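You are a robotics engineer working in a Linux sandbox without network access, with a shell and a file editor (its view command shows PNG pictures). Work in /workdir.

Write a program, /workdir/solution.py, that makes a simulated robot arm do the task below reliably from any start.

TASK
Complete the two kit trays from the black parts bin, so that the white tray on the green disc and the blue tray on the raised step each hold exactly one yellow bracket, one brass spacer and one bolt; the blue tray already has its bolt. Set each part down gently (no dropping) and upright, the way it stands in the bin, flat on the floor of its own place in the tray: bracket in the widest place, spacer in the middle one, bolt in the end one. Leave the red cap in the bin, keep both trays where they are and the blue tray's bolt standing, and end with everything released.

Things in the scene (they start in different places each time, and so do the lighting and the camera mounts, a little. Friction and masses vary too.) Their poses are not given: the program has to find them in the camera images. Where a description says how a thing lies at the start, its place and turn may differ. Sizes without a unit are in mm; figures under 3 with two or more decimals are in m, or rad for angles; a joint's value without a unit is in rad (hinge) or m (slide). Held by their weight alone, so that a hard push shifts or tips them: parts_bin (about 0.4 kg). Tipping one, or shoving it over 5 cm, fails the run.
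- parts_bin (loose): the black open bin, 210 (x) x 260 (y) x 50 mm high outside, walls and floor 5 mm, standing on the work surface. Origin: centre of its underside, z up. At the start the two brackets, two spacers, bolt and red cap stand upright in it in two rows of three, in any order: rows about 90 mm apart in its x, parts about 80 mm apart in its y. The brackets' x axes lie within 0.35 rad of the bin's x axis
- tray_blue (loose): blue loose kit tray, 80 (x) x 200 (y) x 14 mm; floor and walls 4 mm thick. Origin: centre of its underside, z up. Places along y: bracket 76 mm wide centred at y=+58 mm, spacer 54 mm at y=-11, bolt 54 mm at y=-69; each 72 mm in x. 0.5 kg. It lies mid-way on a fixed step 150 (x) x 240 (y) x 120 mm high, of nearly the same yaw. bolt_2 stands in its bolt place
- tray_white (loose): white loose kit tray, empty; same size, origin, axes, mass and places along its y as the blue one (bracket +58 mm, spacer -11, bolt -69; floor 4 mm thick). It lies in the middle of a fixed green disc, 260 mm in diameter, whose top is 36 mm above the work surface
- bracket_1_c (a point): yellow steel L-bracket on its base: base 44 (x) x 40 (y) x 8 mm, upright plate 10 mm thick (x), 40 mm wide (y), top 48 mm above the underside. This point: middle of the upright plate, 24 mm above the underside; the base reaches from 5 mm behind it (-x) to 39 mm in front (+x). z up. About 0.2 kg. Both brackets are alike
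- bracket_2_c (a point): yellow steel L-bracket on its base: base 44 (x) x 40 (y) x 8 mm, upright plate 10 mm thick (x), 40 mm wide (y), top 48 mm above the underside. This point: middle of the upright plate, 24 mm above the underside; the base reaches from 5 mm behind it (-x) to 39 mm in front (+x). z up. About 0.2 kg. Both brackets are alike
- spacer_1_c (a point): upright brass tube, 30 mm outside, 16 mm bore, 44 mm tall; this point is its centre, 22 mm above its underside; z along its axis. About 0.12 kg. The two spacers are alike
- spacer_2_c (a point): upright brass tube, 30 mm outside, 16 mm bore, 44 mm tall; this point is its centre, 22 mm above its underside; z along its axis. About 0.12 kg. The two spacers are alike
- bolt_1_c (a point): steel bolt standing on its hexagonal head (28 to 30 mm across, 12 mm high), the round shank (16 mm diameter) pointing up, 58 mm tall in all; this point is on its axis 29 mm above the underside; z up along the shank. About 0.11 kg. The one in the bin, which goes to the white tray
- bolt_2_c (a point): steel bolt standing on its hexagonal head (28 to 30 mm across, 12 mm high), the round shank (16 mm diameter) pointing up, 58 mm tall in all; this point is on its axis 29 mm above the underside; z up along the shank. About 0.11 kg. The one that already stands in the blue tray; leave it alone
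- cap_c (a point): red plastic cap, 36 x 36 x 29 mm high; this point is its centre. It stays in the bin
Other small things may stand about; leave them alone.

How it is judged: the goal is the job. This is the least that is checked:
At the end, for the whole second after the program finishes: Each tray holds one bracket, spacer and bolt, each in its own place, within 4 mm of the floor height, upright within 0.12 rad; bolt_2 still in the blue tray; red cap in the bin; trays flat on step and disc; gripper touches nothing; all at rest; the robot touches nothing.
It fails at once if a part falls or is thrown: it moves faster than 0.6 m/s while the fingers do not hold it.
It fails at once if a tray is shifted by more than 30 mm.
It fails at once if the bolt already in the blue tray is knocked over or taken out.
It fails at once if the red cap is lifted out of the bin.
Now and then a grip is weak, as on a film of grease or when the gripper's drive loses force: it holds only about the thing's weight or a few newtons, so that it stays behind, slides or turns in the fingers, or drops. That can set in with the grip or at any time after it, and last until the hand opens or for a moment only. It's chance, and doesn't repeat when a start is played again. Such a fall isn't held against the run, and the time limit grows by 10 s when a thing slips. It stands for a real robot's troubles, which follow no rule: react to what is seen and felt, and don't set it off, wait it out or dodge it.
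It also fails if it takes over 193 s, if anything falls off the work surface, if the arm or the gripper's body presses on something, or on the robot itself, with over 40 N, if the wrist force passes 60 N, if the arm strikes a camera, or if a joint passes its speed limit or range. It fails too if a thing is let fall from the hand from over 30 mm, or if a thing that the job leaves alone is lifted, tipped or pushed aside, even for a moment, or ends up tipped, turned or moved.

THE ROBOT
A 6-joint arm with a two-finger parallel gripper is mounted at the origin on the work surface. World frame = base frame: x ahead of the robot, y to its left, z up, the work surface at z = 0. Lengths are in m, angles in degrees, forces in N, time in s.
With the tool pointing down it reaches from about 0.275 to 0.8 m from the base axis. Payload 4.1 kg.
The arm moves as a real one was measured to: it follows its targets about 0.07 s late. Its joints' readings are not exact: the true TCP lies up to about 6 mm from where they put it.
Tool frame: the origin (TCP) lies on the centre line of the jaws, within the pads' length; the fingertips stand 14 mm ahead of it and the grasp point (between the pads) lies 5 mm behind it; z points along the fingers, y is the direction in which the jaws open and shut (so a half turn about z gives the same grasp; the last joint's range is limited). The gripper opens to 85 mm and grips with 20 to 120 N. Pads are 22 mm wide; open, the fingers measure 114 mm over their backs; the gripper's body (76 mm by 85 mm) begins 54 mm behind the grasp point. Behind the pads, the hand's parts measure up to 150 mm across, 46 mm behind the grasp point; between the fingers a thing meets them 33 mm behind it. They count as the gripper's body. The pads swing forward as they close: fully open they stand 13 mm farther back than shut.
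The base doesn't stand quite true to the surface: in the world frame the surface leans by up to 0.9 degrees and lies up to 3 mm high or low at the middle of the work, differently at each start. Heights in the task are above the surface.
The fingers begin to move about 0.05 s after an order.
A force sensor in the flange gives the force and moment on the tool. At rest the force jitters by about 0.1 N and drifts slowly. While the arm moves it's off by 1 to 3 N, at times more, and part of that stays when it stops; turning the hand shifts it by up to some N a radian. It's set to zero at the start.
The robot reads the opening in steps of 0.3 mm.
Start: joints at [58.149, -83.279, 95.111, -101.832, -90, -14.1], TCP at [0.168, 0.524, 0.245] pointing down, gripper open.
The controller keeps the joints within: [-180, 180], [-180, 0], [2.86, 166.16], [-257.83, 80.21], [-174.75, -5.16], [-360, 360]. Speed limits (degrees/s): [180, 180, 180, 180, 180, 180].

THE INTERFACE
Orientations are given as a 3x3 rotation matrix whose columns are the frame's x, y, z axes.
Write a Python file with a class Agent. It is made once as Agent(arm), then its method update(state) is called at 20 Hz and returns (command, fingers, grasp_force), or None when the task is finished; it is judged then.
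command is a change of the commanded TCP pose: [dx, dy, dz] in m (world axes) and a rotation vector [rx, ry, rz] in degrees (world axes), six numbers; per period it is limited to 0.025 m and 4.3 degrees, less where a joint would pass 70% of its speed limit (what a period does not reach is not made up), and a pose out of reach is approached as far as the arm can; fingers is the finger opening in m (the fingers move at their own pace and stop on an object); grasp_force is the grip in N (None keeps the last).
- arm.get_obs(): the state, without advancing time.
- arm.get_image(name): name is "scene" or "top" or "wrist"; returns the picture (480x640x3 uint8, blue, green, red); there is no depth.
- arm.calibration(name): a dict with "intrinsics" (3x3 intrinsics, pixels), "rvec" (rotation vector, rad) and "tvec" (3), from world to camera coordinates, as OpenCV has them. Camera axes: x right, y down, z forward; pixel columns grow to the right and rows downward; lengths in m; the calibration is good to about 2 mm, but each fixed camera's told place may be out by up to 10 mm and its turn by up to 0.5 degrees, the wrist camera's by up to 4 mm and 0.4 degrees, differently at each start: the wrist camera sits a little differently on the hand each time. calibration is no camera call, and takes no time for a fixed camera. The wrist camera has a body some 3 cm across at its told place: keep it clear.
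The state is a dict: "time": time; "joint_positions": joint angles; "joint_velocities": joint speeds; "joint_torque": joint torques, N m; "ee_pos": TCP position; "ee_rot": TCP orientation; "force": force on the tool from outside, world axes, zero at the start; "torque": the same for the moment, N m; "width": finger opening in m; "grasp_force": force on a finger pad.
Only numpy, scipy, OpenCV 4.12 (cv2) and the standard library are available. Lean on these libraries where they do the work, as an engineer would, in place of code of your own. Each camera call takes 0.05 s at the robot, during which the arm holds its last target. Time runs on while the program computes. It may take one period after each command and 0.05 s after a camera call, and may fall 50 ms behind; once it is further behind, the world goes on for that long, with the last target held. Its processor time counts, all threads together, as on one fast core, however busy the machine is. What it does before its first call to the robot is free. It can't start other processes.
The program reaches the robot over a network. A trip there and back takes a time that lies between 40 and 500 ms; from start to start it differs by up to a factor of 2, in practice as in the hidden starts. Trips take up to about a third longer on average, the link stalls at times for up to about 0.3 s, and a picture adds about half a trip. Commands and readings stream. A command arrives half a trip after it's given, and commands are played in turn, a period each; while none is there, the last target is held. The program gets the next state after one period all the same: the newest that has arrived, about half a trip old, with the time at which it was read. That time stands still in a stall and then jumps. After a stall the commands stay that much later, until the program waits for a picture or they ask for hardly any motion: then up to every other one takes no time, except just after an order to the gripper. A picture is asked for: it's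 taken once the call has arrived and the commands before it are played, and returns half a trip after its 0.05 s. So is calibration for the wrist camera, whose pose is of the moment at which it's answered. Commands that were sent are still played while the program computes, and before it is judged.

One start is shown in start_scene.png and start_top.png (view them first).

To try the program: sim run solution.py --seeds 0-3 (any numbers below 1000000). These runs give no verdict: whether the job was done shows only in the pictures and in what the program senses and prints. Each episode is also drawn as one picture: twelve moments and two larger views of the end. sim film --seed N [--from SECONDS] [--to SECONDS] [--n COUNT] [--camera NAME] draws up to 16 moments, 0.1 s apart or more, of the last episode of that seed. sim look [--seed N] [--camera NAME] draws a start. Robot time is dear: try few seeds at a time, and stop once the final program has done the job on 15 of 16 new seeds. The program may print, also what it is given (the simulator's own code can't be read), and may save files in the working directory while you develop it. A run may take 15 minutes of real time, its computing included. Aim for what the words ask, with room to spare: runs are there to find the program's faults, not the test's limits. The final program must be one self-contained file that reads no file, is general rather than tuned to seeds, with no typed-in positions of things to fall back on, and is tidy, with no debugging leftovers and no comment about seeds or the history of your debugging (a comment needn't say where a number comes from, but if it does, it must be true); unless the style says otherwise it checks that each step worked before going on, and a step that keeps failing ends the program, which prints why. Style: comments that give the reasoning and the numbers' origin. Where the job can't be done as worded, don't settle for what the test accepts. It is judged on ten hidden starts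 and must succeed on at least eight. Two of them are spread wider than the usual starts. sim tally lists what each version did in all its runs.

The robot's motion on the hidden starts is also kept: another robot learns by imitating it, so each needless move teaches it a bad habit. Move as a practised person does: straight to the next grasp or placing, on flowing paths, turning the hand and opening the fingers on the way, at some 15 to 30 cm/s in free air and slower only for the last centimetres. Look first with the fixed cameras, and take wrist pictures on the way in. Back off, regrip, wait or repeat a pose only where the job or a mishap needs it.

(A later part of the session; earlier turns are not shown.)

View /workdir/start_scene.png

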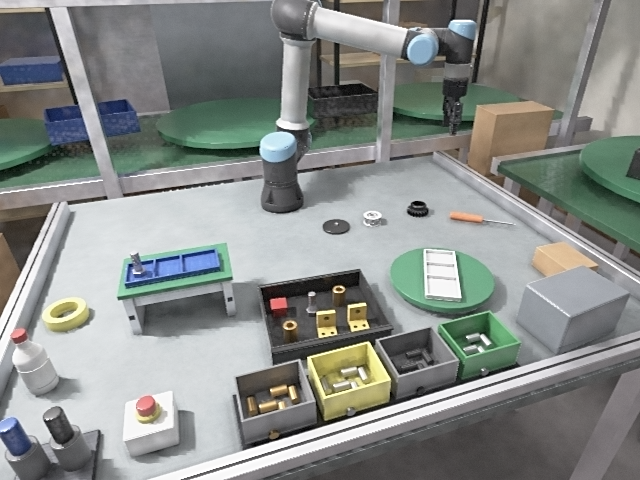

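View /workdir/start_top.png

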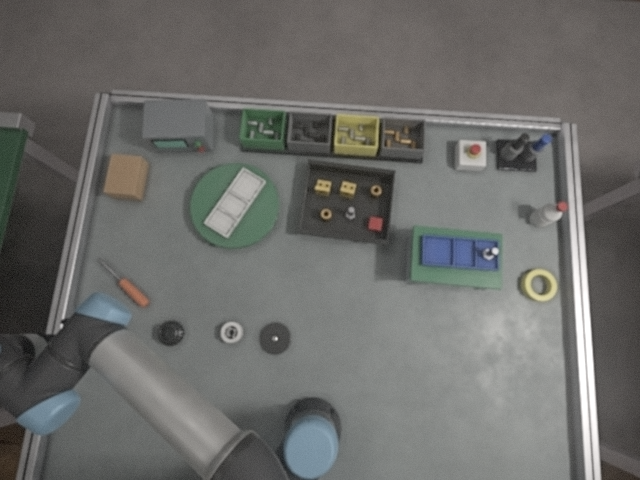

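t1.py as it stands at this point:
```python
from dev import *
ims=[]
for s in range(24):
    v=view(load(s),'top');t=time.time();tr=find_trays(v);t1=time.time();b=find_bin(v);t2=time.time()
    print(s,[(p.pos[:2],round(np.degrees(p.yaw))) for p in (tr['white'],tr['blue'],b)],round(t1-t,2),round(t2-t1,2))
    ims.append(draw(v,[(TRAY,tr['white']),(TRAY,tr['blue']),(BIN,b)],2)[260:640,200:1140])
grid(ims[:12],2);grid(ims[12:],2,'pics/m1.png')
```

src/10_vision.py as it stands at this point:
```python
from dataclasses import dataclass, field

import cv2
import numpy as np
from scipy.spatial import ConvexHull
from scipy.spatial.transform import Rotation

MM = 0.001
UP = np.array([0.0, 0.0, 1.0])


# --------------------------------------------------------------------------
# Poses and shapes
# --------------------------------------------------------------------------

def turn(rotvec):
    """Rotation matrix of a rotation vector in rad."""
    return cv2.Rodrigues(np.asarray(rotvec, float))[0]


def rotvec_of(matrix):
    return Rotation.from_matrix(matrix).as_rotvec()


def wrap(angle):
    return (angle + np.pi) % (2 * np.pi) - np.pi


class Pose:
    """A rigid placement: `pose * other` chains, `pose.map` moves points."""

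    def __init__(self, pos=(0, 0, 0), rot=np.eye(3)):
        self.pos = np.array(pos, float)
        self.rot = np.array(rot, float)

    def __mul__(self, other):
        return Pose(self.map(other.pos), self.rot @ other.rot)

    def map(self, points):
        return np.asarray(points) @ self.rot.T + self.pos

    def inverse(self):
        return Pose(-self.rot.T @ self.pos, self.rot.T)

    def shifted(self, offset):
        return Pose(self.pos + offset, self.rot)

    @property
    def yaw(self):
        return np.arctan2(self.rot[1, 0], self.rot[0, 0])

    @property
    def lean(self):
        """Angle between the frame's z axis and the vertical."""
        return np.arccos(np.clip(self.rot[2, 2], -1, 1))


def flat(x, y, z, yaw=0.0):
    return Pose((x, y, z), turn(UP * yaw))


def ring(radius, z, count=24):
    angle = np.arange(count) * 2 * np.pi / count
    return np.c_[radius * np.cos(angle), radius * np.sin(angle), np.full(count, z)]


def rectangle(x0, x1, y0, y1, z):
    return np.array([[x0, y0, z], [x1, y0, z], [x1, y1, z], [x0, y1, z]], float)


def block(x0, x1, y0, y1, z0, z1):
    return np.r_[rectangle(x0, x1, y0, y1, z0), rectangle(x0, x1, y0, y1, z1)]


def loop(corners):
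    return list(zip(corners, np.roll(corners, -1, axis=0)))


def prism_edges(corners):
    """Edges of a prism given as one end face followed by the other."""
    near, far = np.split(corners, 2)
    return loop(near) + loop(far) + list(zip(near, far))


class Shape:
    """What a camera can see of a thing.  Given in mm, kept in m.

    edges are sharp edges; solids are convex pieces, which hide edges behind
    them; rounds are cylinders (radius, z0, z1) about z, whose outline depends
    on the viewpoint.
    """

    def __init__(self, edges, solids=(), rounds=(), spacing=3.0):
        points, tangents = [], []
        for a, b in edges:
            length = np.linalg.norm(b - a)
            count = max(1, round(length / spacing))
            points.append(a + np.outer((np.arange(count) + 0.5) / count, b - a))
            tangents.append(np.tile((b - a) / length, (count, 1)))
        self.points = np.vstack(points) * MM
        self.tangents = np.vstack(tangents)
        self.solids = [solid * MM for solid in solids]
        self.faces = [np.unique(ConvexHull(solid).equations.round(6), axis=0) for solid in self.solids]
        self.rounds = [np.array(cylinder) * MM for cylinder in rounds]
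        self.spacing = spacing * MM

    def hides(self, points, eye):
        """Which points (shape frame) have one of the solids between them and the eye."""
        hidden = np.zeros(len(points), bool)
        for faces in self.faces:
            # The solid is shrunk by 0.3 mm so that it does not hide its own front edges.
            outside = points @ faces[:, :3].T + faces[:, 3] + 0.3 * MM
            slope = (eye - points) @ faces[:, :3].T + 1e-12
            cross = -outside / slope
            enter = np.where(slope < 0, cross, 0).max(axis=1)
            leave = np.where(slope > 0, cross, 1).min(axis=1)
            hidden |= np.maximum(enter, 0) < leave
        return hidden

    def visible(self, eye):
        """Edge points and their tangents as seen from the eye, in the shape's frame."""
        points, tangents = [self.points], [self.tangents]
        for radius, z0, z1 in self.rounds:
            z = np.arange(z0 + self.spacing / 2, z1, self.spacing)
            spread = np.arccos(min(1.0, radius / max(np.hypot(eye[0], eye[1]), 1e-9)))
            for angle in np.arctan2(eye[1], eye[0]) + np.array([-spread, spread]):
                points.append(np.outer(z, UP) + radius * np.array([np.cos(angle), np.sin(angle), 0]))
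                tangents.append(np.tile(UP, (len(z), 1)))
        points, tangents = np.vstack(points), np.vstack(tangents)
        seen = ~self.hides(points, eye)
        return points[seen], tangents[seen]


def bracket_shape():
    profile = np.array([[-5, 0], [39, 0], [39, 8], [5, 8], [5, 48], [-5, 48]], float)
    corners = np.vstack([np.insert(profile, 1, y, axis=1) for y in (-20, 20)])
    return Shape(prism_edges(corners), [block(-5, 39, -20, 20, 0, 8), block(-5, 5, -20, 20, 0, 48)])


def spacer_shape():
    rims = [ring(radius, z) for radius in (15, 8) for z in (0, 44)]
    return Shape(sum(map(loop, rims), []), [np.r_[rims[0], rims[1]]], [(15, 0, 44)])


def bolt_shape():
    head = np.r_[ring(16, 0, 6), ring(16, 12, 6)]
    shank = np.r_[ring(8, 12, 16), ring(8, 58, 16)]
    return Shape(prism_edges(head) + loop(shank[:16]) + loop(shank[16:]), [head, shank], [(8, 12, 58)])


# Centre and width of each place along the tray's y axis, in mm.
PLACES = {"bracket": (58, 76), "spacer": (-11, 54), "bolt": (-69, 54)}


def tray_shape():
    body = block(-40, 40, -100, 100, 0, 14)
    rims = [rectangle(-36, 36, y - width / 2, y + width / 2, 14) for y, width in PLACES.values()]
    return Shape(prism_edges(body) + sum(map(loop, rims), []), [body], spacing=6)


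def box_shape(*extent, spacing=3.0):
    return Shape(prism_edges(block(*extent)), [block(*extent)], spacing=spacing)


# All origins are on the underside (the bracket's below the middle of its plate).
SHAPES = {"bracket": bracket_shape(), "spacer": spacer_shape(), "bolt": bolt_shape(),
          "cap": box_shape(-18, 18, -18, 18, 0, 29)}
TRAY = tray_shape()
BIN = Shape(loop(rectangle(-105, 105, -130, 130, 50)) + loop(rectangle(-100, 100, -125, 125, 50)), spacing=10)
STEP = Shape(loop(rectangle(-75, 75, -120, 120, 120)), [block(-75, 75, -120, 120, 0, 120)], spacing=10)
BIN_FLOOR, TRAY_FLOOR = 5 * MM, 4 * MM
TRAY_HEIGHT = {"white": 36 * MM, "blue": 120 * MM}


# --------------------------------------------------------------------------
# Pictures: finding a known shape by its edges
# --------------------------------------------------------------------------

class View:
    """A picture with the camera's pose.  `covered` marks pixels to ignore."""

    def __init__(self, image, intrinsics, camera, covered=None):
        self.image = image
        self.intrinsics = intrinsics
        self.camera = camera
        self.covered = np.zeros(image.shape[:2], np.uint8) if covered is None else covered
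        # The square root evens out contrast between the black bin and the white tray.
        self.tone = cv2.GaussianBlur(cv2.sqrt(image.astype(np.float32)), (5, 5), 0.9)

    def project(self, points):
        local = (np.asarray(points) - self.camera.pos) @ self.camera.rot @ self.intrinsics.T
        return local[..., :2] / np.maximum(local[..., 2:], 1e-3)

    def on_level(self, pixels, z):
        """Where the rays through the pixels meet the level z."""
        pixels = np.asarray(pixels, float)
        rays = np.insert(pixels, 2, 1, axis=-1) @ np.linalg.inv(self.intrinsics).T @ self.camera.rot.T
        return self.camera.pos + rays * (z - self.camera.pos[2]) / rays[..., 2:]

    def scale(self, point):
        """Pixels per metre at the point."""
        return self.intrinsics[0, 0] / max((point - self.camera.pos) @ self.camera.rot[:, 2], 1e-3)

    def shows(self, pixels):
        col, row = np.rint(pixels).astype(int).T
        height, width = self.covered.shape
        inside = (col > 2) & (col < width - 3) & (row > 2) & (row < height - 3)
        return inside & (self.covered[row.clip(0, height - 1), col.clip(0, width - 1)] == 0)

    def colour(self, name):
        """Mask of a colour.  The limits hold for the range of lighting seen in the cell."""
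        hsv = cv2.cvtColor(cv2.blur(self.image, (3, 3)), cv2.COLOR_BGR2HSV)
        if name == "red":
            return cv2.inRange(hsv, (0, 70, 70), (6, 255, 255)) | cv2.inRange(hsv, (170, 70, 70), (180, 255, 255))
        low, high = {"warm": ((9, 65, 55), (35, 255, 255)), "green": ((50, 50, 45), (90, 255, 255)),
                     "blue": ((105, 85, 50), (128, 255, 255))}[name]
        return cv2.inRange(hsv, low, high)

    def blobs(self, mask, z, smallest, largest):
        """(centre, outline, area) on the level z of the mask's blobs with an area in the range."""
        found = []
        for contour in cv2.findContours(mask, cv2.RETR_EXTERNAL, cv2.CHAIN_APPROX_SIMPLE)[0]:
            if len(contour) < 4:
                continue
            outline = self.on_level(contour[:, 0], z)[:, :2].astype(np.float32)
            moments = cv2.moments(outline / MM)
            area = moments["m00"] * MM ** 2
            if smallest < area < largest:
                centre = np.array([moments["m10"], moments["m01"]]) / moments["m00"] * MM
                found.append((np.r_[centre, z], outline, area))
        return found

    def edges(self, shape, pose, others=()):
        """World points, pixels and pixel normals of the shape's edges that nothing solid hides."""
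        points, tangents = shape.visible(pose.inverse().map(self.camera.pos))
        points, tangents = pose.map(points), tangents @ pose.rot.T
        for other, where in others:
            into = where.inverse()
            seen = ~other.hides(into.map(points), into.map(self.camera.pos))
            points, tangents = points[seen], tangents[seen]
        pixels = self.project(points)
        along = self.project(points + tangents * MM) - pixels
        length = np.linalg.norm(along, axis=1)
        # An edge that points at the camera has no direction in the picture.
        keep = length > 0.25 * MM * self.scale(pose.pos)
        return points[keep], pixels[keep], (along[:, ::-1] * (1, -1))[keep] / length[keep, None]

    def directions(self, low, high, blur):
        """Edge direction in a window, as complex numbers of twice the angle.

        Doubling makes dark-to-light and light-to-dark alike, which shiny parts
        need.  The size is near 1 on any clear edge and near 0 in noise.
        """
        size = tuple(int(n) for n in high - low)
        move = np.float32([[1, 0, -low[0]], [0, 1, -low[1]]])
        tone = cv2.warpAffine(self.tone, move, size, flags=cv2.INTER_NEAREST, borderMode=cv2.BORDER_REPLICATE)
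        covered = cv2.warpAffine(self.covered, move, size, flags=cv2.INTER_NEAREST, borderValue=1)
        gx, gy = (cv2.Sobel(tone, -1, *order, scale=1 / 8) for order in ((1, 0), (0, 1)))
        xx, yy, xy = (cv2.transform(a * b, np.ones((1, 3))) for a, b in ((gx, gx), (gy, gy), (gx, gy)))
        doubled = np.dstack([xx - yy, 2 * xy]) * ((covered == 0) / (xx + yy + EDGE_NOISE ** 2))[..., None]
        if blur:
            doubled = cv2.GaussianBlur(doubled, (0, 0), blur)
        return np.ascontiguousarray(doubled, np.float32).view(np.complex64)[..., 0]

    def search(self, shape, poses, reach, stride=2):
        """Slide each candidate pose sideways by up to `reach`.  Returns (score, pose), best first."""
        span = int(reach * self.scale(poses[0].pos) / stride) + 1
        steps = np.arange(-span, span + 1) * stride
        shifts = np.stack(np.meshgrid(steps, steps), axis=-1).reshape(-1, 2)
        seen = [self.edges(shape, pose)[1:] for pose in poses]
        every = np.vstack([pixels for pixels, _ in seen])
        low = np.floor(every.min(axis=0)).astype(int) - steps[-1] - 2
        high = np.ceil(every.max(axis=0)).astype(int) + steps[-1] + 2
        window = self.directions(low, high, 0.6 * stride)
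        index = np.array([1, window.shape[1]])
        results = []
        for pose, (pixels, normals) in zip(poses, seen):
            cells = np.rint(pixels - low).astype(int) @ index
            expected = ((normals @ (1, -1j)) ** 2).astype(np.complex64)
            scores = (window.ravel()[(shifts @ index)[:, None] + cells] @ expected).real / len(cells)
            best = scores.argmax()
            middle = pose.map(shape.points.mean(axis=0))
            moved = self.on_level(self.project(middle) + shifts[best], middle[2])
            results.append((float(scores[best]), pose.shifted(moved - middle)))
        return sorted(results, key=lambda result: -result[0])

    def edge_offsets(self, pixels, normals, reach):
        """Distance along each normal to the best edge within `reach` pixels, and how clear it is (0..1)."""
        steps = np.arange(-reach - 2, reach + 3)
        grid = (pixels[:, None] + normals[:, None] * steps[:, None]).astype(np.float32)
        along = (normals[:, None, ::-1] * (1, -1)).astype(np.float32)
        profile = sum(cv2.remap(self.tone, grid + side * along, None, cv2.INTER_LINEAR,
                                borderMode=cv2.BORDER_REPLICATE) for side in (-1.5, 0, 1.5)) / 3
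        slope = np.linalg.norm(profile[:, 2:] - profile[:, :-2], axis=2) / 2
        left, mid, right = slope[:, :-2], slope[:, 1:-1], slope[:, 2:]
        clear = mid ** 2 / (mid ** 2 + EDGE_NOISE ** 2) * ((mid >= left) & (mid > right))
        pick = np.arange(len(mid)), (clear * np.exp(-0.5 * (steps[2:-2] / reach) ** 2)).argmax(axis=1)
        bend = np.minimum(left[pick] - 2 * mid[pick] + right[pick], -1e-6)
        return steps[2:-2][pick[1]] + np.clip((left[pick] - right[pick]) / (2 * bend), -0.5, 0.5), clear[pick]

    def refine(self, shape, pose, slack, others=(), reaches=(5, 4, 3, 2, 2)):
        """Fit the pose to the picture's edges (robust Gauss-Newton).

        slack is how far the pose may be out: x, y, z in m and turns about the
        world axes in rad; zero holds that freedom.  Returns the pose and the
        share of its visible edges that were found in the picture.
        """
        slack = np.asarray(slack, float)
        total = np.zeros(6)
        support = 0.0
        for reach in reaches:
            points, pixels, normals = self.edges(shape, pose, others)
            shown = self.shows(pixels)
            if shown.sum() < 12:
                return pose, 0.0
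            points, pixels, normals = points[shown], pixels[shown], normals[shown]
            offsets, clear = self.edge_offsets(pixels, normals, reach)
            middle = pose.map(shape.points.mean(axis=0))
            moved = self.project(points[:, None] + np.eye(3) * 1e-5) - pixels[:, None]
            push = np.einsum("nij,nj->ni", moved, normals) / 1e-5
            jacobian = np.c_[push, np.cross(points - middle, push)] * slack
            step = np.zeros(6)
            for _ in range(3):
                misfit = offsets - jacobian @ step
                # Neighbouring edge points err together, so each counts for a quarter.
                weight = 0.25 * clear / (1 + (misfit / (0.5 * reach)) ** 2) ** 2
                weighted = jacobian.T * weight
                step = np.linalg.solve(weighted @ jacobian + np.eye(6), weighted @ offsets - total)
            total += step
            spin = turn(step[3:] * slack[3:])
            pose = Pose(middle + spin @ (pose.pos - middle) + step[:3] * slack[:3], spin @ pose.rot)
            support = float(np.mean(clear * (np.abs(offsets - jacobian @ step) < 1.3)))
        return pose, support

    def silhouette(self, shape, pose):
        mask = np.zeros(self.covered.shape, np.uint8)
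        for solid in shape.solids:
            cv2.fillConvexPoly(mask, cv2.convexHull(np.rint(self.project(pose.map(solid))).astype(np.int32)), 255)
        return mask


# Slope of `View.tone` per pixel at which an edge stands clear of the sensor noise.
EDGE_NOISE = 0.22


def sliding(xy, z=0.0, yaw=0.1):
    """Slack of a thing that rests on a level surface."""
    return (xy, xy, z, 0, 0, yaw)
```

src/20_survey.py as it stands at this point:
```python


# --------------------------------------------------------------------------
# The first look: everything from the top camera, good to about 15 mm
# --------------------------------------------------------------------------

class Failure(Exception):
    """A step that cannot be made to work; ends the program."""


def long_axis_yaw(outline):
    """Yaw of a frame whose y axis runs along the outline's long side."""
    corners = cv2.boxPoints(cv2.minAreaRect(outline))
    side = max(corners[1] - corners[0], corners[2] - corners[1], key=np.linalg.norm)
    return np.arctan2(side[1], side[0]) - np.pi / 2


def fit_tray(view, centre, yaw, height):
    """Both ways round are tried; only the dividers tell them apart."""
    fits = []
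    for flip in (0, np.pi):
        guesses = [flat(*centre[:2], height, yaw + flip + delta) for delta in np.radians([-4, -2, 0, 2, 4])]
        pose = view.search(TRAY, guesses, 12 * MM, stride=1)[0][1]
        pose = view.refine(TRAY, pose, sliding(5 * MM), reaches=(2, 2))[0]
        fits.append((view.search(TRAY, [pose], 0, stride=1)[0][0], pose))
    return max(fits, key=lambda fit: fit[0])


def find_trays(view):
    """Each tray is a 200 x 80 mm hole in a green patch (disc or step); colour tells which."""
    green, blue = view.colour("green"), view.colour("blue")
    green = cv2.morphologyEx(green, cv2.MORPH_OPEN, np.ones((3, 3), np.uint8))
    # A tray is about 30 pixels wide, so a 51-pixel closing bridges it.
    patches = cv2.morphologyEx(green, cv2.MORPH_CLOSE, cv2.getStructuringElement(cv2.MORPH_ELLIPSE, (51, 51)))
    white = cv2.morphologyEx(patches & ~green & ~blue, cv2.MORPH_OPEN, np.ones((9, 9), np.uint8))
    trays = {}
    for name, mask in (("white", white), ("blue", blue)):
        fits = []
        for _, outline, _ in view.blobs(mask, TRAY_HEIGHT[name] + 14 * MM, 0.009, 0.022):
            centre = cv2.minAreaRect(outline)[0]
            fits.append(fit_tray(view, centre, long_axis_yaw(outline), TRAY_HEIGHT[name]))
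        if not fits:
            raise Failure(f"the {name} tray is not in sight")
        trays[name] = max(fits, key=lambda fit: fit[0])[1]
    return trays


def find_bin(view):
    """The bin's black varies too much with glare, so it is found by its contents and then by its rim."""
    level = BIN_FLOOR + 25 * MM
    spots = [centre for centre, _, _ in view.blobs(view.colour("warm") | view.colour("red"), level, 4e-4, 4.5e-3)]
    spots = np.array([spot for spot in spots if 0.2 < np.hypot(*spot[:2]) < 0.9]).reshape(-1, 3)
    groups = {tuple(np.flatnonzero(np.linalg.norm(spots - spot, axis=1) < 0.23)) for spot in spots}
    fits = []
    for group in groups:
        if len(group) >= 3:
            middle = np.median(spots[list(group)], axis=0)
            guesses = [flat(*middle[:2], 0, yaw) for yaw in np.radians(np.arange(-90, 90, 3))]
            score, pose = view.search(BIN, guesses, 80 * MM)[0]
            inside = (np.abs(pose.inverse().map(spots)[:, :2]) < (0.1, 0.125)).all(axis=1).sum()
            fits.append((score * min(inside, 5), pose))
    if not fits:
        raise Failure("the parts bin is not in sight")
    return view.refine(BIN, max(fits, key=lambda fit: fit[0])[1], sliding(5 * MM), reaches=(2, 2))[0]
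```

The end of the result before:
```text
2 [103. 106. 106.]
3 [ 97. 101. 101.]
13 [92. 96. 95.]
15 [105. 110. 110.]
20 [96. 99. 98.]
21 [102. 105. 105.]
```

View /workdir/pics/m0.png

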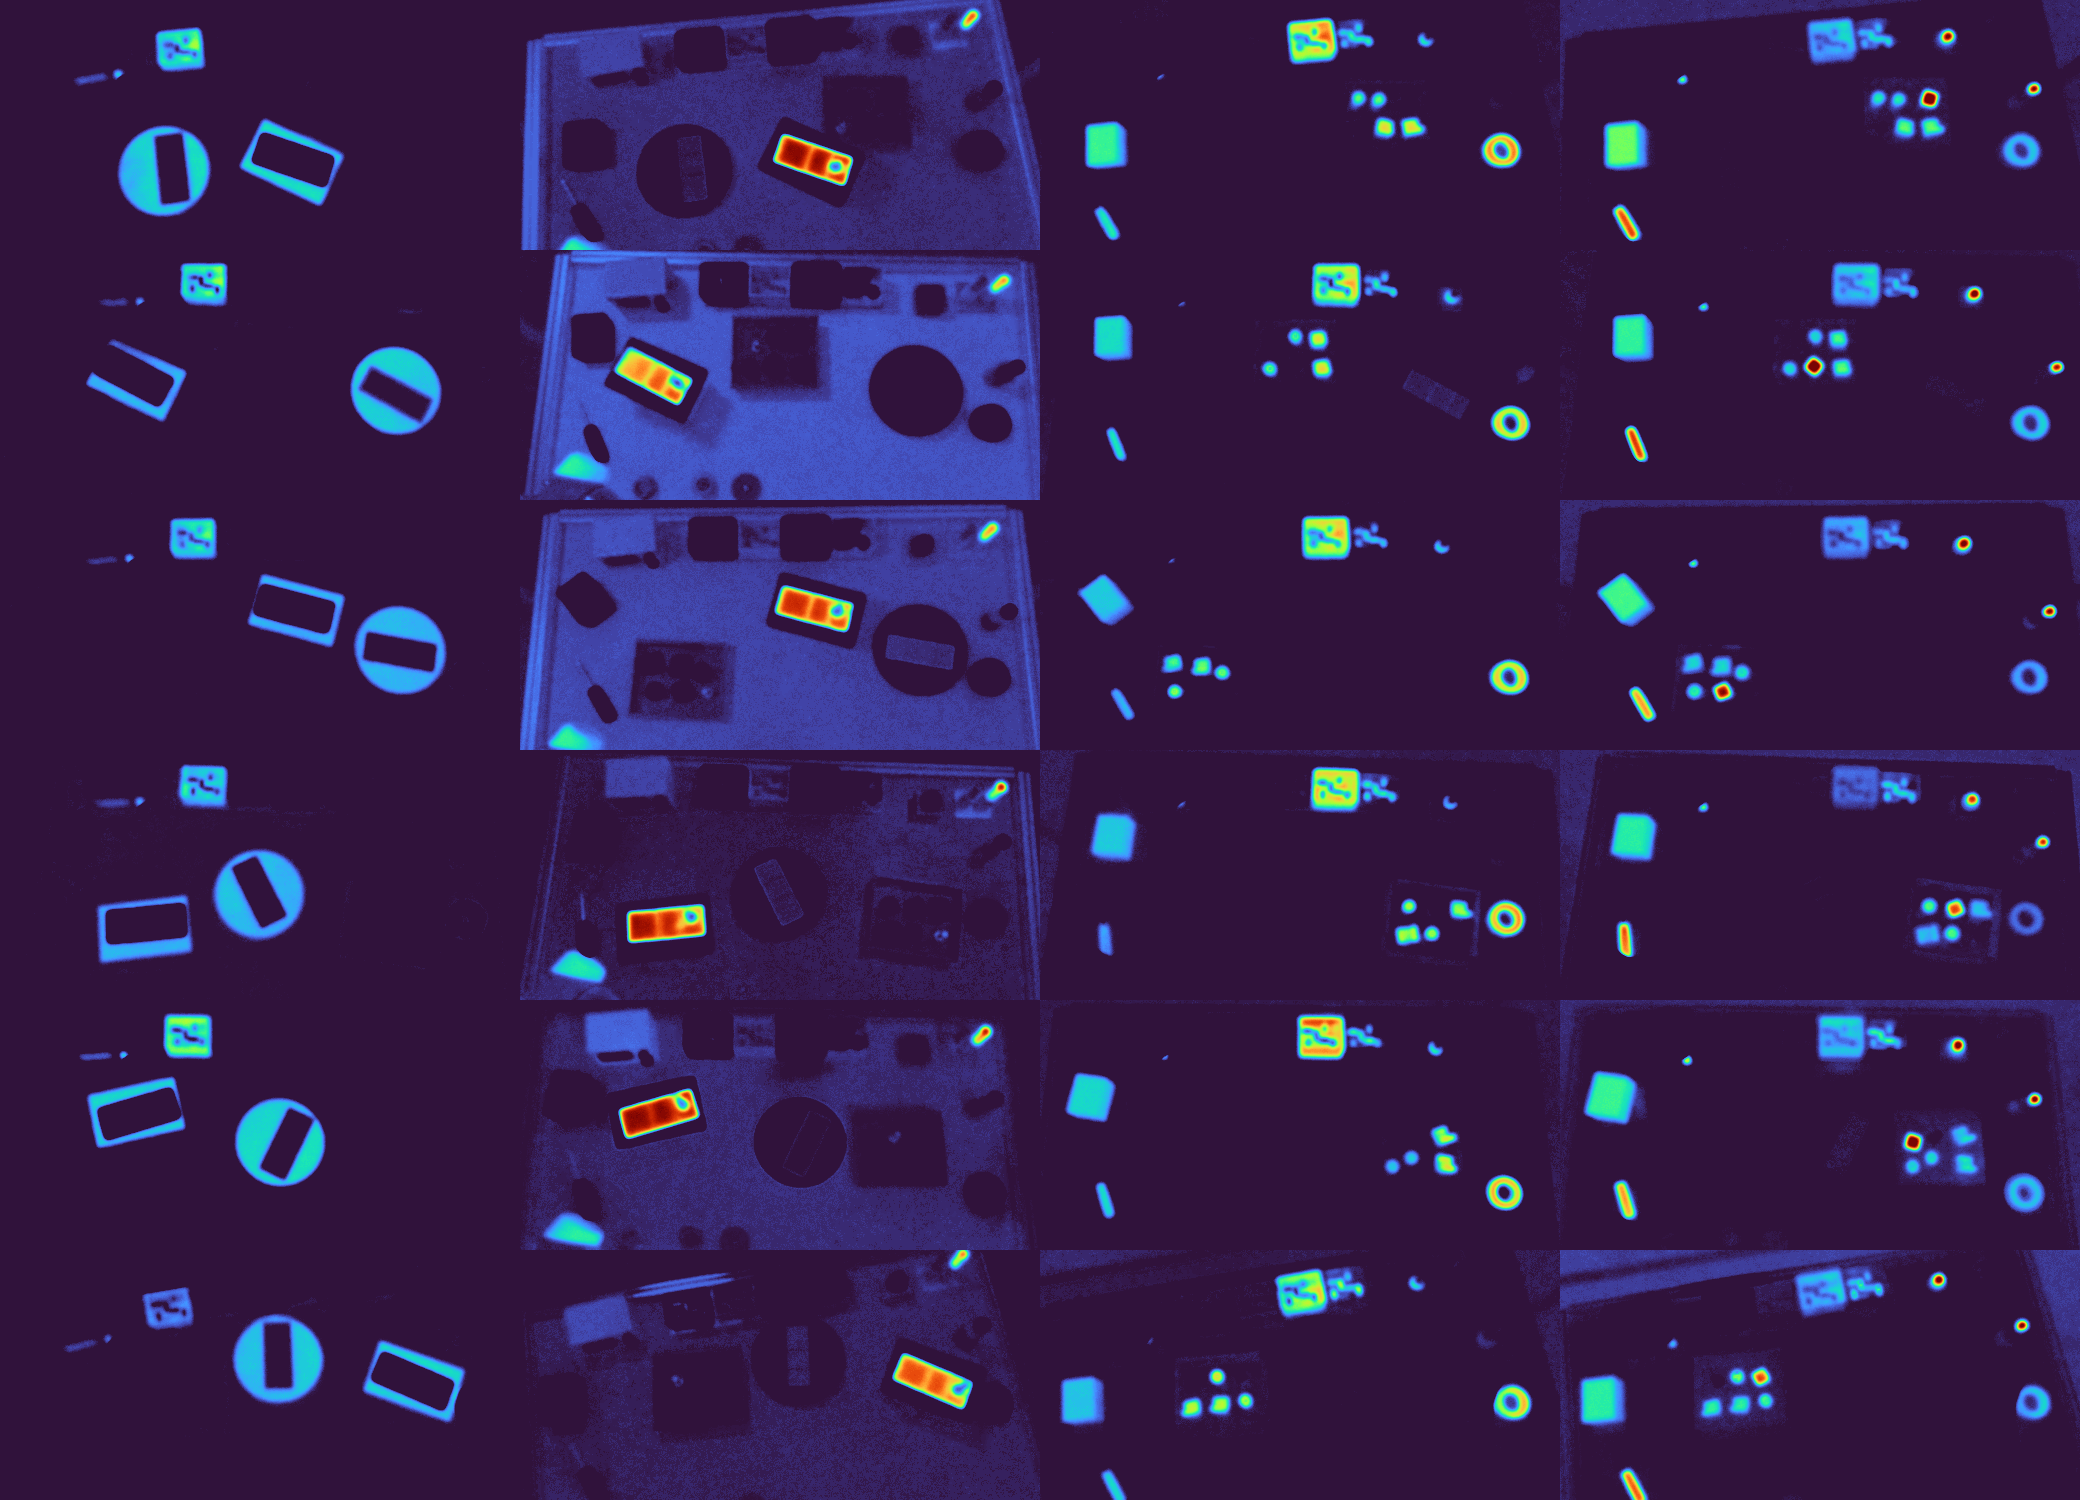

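```bash
cd /workdir; python3 - <<'E'
s=open('src/10_vision.py').read()
a=s.index('    def colour(');b=s.index('    def blobs(')
s=s[:a]+'''    def colour(self, name):
        """Mask of a colour, by differences between channels, which glare hardly changes.

        Each limit is about half of what the thing showed in sample pictures.
        """
        picture = cv2.blur(self.image, (3, 3))
        # The grey table, floor and hand fill most of any picture: they set the white balance.
        samples = picture[::8, ::8].reshape(-1, 3).astype(float) + 1
        cast = np.median(samples / samples.mean(axis=1, keepdims=True), axis=0).clip(0.95, 1.05)
        blue, green, red = cv2.split(cv2.transform(picture, np.diag(1 / cast)))
        more, less, limit = {"green": (green, cv2.max(red, blue), 7), "blue": (blue, cv2.max(red, green), 28),
                             "warm": (cv2.min(red, green), blue, 10),
                             "red": (red, cv2.add(cv2.max(green, blue), cv2.absdiff(green, blue)), 24)}[name]
        return cv2.inRange(cv2.subtract(more, less), limit, 255)

'''+s[b:]
open('src/10_vision.py','w').write(s)
s=open('src/20_survey.py').read()
s=s.replace("    green = cv2.morphologyEx(green, cv2.MORPH_OPEN, np.ones((3, 3), np.uint8))\n","    green = cv2.morphologyEx(green, cv2.MORPH_OPEN, np.ones((3, 3), np.uint8))\n")
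open('src/20_survey.py','w').write(s)
E
sed -i 's/grid(ims\[:12\],2);.*/grid([cv2.resize(i,None,fx=.66,fy=.66,interpolation=cv2.INTER_AREA) for i in ims],3)/' t1.py; python3 t1.py
```

```text
0 [(array([ 0.4428, -0.4009]), -132), (array([ 0.6278, -0.1096]), 10), (array([0.4942, 0.2767]), -7)] 0.04 0.03
1 [(array([ 0.4567, -0.3577]), 21), (array([0.3959, 0.4038]), -9), (array([0.5572, 0.1127]), 6)] 0.04 0.04
2 [(array([0.4814, 0.2628]), 93), (array([ 0.4518, -0.0858]), -26), (array([ 0.602 , -0.2646]), -6)] 0.04 0.09
3 [(array([ 0.504 , -0.3692]), -29), (array([0.5215, 0.3673]), -27), (array([0.5906, 0.0074]), 3)] 0.04 0.04
4 [(array([0.5497, 0.35  ]), -20), (array([0.5321, 0.0006]), -7), (array([ 0.3991, -0.2746]), -6)] 0.04 0.03
5 [(array([ 0.467 , -0.1179]), 116), (array([ 0.4139, -0.3901]), -13), (array([0.5451, 0.2551]), -3)] 0.04 0.04
6 [(array([ 0.6025, -0.0755]), -39), (array([ 0.4368, -0.431 ]), -7), (array([0.515 , 0.2738]), -3)] 0.04 0.04
7 [(array([ 0.6051, -0.33  ]), -134), (array([ 0.5039, -0.0599]), -17), (array([0.5238, 0.2504]), -2)] 0.03 0.03
8 [(array([0.535 , 0.0714]), -57), (array([0.3888, 0.319 ]), 16), (array([ 0.4405, -0.4053]), 4)] 0.04 0.03
9 [(array([ 0.5356, -0.3769]), -90), (array([0.5689, 0.0557]), 12), (array([0.5084, 0.3331]), 3)] 0.04 0.06
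10 [(array([ 0.5595, -0.4311]), -139), (array([ 0.5161, -0.0833]), -18), (array([0.4916, 0.3324]), -5)] 0.04 0.07
11 [(array([ 0.5238, -0.0946]), 11), (array([0.4332, 0.2927]), 9), (array([ 0.4625, -0.4116]), -6)] 0.04 0.03
12 [(array([ 0.5309, -0.428 ]), 52), (array([0.573, 0.069]), 4), (array([0.3996, 0.3866]), -5)] 0.04 0.09
13 [(array([ 0.4866, -0.3898]), -11), (array([ 0.5958, -0.0812]), -16), (array([0.4043, 0.3122]), -5)] 0.03 0.09
14 [(array([ 0.4608, -0.4025]), 118), (array([0.4407, 0.336 ]), 3), (array([ 0.5203, -0.0756]), 5)] 0.04 0.03
15 [(array([0.5083, 0.0327]), 118), (array([0.3906, 0.3321]), 8), (array([ 0.4405, -0.3612]), -6)] 0.04 0.03
16 [(array([ 0.5493, -0.3934]), 54), (array([ 0.6336, -0.0485]), 6), (array([0.4899, 0.3489]), -2)] 0.04 0.06
17 [(array([0.4319, 0.0074]), -114), (array([0.462 , 0.2958]), -20), (array([ 0.4846, -0.3213]), -3)] 0.04 0.03
18 [(array([0.5012, 0.0432]), 1), (array([0.463, 0.45 ]), 18), (array([ 0.5114, -0.277 ]), -6)] 0.03 0.03
19 [(array([ 0.5088, -0.3204]), -35), (array([0.5367, 0.4055]), -1), (array([0.5075, 0.0385]), -6)] 0.04 0.03
20 [(array([ 0.497 , -0.0906]), -115), (array([0.5614, 0.3149]), 18), (array([ 0.4909, -0.3713]), 0)] 0.04 0.03
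21 [(array([ 0.6462, -0.0745]), -99), (array([ 0.4793, -0.4161]), -35), (array([0.5989, 0.2282]), -6)] 0.03 0.03
22 [(array([0.5853, 0.0106]), -122), (array([ 0.4339, -0.2754]), 19), (array([0.4278, 0.3672]), 2)] 0.04 0.09
23 [(array([0.4027, 0.4212]), -6), (array([0.5608, 0.0369]), -16), (array([ 0.4212, -0.33  ]), -6)] 0.03 0.03
```

View /workdir/pics/m0.png

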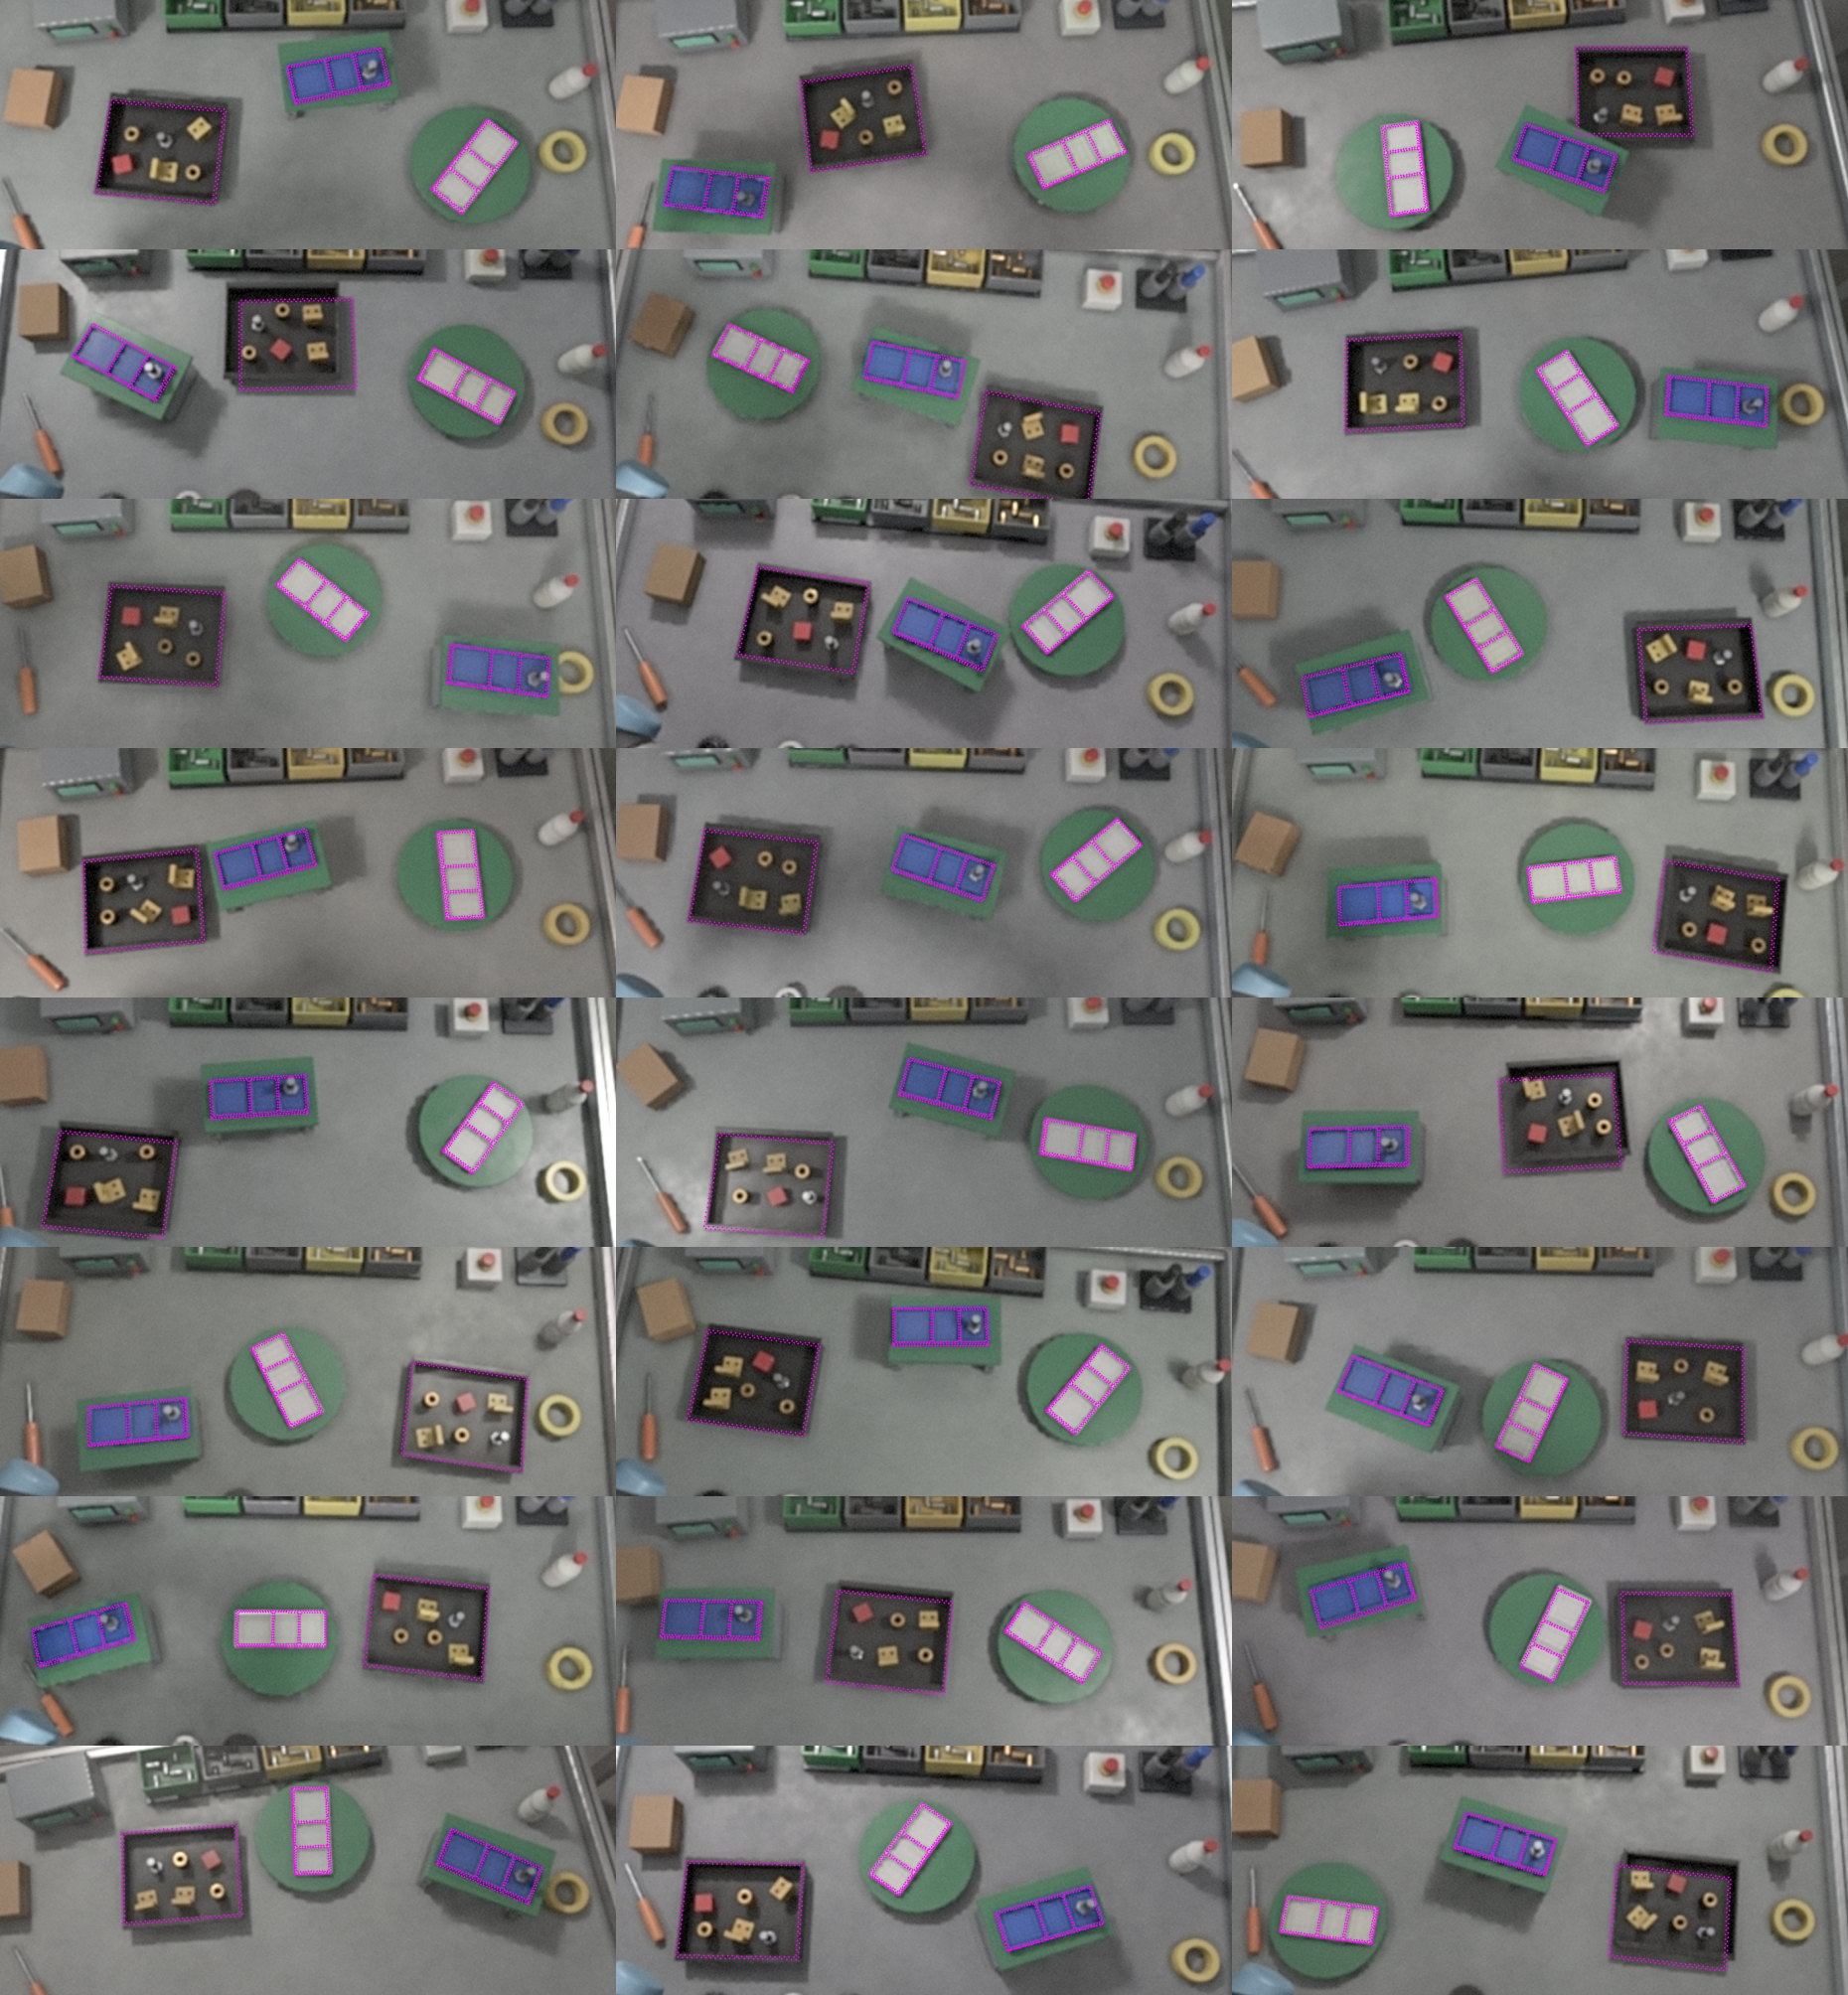

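```bash
cd /workdir; cat > src/40_motion.py <<'E'


# --------------------------------------------------------------------------
# Motion: rounded paths, timed within speed and acceleration limits
# --------------------------------------------------------------------------

PERIOD = 0.05
CRUISE = 0.28                   # m/s in free air
CAREFUL = 0.07                  # m/s over the last and first centimetres
ACCELERATION = 0.9              # m/s2
TURN_RATE = np.radians(75)      # rad/s; the controller allows 86 degrees/s
DOWN = np.diag([1.0, -1.0, -1.0])


def rounded(corners, radii):
    """Points every few mm along a polyline whose inner corners are cut by parabolas."""
    points = [corners[0]]
    t = np.linspace(0, 1, 16)[:, None]
    last = len(corners) - 2
    for i, radius in enumerate(radii, 1):
        back, ahead = corners[i - 1] - corners[i], corners[i + 1] - corners[i]
        # A leg shared by two corners gives each of them half.
        a = back * min(radius[0] / (np.linalg.norm(back) + 1e-9), 1.0 if i == 1 else 0.5)
        b = ahead * min(radius[1] / (np.linalg.norm(ahead) + 1e-9), 1.0 if i == last else 0.5)
        points.extend(corners[i] + (1 - t) ** 2 * a + t ** 2 * b)
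    points = np.array(points + [corners[-1]])
    run = np.r_[0, np.cumsum(np.linalg.norm(np.diff(points, axis=0), axis=1) + 1e-9)]
    even = np.linspace(0, run[-1], max(20, int(run[-1] / (2 * MM))))
    return np.column_stack([np.interp(even, run, axis) for axis in points.T])


def timed(points, rot_from, rot_to, still=(0.0, 0.0), slow=(0.0, 0.0), end_speed=0.0):
    """One pose per period along the evenly spaced points.

    The hand turns on the way, except over the first and last `still` metres;
    the first and last `slow` metres are taken carefully.
    """
    spin = rotvec_of(rot_to @ rot_from.T)
    gap = max(np.linalg.norm(np.diff(points, axis=0), axis=1).mean(), 1e-6)
    run = np.arange(len(points)) * gap
    still = np.array(still) * min(1.0, 0.7 * run[-1] / (sum(still) + 1e-9))
    share = np.clip((run - still[0]) / (run[-1] - still.sum()), 0, 1)
    # The turn eases in and out over a fifth of its stretch each.
    rate = np.minimum(np.minimum(share, 1 - share) / 0.2, 1.0)
    turned = np.cumsum(rate) / rate.sum()
    bend = np.r_[0, np.linalg.norm(np.diff(points, 2, axis=0), axis=1), 0] / gap ** 2
    speed = np.minimum(CRUISE, np.sqrt(1.5 * ACCELERATION / (bend + 1e-9)))
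    speed = np.minimum(speed, TURN_RATE / (np.gradient(turned, gap) * np.linalg.norm(spin) + 1e-9))
    careful = (run < slow[0]) | (run > run[-1] - slow[1])
    speed[careful] = np.minimum(speed[careful], CAREFUL)
    speed[0], speed[-1] = 0.0, end_speed
    gain = 2 * ACCELERATION * run
    speed = np.sqrt(np.minimum(np.minimum.accumulate(speed ** 2 - gain) + gain,
                               np.minimum.accumulate((speed ** 2 + gain)[::-1])[::-1] - gain).clip(0))
    clock = np.r_[0, np.cumsum(2 * gap / (speed[1:] + speed[:-1] + 1e-9))]
    ticks = np.linspace(0, clock[-1], int(np.ceil(clock[-1] / PERIOD)) + 1)[1:]
    track = np.column_stack([np.interp(ticks, clock, axis) for axis in (*points.T, turned)])
    return [Pose(row[:3], turn(spin * row[3]) @ rot_from) for row in track]
E
cat > probe1_tail.py <<'E'

import pickle,os
class Agent:
    def __init__(s,arm):
        s.arm=arm; s.g=s.run(); s.open=0.085; s.log=[]; s.pics=[]
    def update(s,st):
        s.st=st; s.log.append((st,getattr(s,'cmd',None) and s.cmd.pos)); return next(s.g,None)
    def to(s,p):
        c=np.r_[p.pos-s.cmd.pos,np.degrees(rotvec_of(p.rot@s.cmd.rot.T))]; s.cmd=p; return c,s.open,40
    def go(s,vias,goal):
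        for p in timed(rounded([s.cmd.pos]+vias+[goal.pos],[(.08,.08)]*len(vias)),s.cmd.rot,goal.rot): yield s.to(p)
    def pic(s,tag):
        t0=s.st['time'];im=s.arm.get_image('wrist');st=s.arm.get_obs(); c=s.arm.calibration('wrist')
        print(tag,t0,st['time'],(st['ee_pos']-s.cmd.pos)*1000,st['width'],st['force'])
        s.pics.append(dict(tag=tag,wrist=im,state=st,wrist_cal=c,cmd=(s.cmd.pos,s.cmd.rot)))
    def run(s):
        s.cmd=Pose(s.st['ee_pos'],s.st['ee_rot'])
        im=s.arm.get_image('top');c=s.arm.calibration('top');R=turn(c['rvec']);v=View(im,c['intrinsics'],Pose(-R.T@c['tvec'],R.T))
        s.pic('start')
        tr=find_trays(v);b=find_bin(v)
        todo=sorted([('bin',b),('white',tr['white']),('blue',tr['blue'])],key=lambda x:-x[1].pos[1])
        for n,p in todo:
            yaw=s.cmd.yaw+wrap(2*(p.yaw+np.pi/2-s.cmd.yaw))/2
            hi=0.26
            s.open=0.055
            g=Pose(p.pos+UP*(.16 if n=='bin' else .13),turn(UP*yaw)@DOWN)
            yield from s.go([np.r_[s.cmd.pos[:2],hi+.01],np.r_[p.pos[:2],hi]],g)
            s.pic(n)
            if n=='bin':
                s.open=0.035
                yield from s.go([],Pose(p.map((-.04,0,.115)),turn(UP*(yaw-.9))@DOWN))
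                s.pic(n)
        pickle.dump(dict(top=im,top_cal=c,pics=s.pics,log=s.log),open('data/p1_%d.pkl'%round(b.pos[0]*1e4),'wb'))
E
cat src/*.py probe1_tail.py > probe1.py; sim run probe1.py --seeds 0,3,13,15,10 ; ls data/p1*
```

```text
seed 0: ran (10.47 s, 0.07 s of it while the program computed)
  peaks (forces smoothed over 0.04 s; joint_speed as a share of its limit): {'wrist_N': 1.47, 'joint_speed': 0.42}
  printed:
    start 0.0 0.2667 [-0.0205591   0.04525057  0.00521914] 0.085525 [-0.0223089  -0.10667167 -0.03524801]
    bin 2.7333 2.9 [-0.2045737  -0.01642659 -0.12245902] 0.055 [-0.79974621 -0.08560457 -0.1755763 ]
    bin 3.8917 4.05 [ 0.02458106 -0.01063001  0.12502915] 0.034925000000000005 [ 2.62446678 -1.35643562 -0.26420617]
    blue 6.625 6.8 [-0.10027797 -0.12896868 -0.15724911] 0.055 [-2.74838591  0.10879859 -0.3378746 ]
    white 8.8917 9.0583 [-0.08921264  0.11344924 -0.13766818] 0.055 [-5.33347983 -2.09202515 -0.21992822]
seed 3: ran (10.25 s, 0.07 s of it while the program computed)
  peaks (forces smoothed over 0.04 s; joint_speed as a share of its limit): {'wrist_N': 3.0, 'joint_speed': 0.4}
  printed:
    start 0.0 0.2917 [ 0.04734983 -0.01949177 -0.02380706] 0.085525 [ 0.06232724 -0.16039897  0.05801107]
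    blue 2.175 2.3583 [ 0.08731544 -0.20586813 -0.27772008] 0.055 [-0.14697426 -0.23989624 -0.3352412 ]
    bin 4.525 4.6917 [-0.12611029 -0.00066876 -0.18239975] 0.055 [-0.37201257  0.40354234 -0.24413488]
    bin 5.6583 5.8083 [0.04498593 0.02588833 0.05380088] 0.034925000000000005 [ 0.39008379 -0.71163025 -0.15758071]
    white 8.6333 8.8333 [-0.09200345  0.13680696 -0.27197045] 0.055 [-0.20363424 -0.19827935 -0.09206558]
seed 13: ran (10.3 s, 0.12 s of it while the program computed)
  peaks (forces smoothed over 0.04 s; joint_speed as a share of its limit): {'wrist_N': 1.66, 'joint_speed': 0.43}
  printed:
    start 0.0 0.2667 [0.00823354 0.01358614 0.0152077 ] 0.085525 [-0.0766004   0.07568877 -0.14761842]
    bin 2.4083 2.5833 [-0.0878265  -0.07934499 -0.15791963] 0.055 [0.10846574 0.21197367 0.65843161]
    bin 3.5417 3.7083 [-0.02411307 -0.05476381  0.01161846] 0.034925000000000005 [0.81067918 1.20009995 0.06052723]
    blue 6.425 6.5917 [-0.06092959 -0.12465938 -0.2214656 ] 0.055 [0.67533705 0.34582073 0.21487683]
    white 8.6083 8.9 [-0.09112666  0.12828703 -0.18881503] 0.055 [-0.0341443   0.05281357  0.24595176]
seed 15: ran (9.87 s, 0.07 s of it while the program computed)
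  peaks (forces smoothed over 0.04 s; joint_speed as a share of its limit): {'wrist_N': 2.83, 'joint_speed': 0.39}
  printed:
    start 0.0 0.275 [-0.01258777 -0.00190107 -0.01040809] 0.085525 [ 0.11039026  0.07260377 -0.20745238]
    blue 1.85 2.0167 [ 0.02026319 -0.15114042 -0.0807437 ] 0.055 [-1.24791133  0.3795604   0.4075561 ]
    white 3.9917 4.2667 [-0.17132453  0.02932417 -0.14901316] 0.055 [ 0.12373144 -0.78826209  0.27763219]
    bin 6.9833 7.35 [-0.14283993  0.10620457 -0.23217326] 0.055 [-0.4207859   0.21526577  0.11041576]
    bin 8.3167 8.475 [0.00487818 0.04588026 0.0338939 ] 0.034925000000000005 [ 0.8319807  -0.7599934   0.34922181]
seed 10: ran (10.72 s, 0.07 s of it while the program computed)
  peaks (forces smoothed over 0.04 s; joint_speed as a share of its limit): {'wrist_N': 3.84, 'joint_speed': 0.42}
  printed:
    start 0.0 0.2917 [0.02334863 0.02645182 0.07563706] 0.085525 [-0.08918881 -0.06875756  0.15260158]
    bin 2.5833 2.875 [-0.10076755 -0.06334943 -0.13149058] 0.055 [-0.17409453 -0.28067013  0.20861105]
    bin 3.85 4.025 [-0.08068045 -0.01997577 -0.04139038] 0.034925000000000005 [0.46830276 0.53844121 0.12232103]
    blue 6.6083 6.9417 [-0.09966464  0.01382208  0.30241483] 0.055 [-0.000318   -0.22748212 -0.23878158]
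    white 9.125 9.3 [-0.0975251   0.07349534 -0.25881311] 0.055 [ 0.17844426 -1.53613935 -0.29603679]
seed 0 drawn, picture: /workdir/pics/film_29_0.png
seed 3 drawn, picture: /workdir/pics/film_29_3.png
seed 10 drawn, picture: /workdir/pics/film_29_10.png
seed 13 drawn, picture: /workdir/pics/film_29_13.png
seed 15 drawn, picture: /workdir/pics/film_29_15.png
5 run
data/p1_4043.pkl
data/p1_4405.pkl
data/p1_4916.pkl
data/p1_4942.pkl
data/p1_5906.pkl
```

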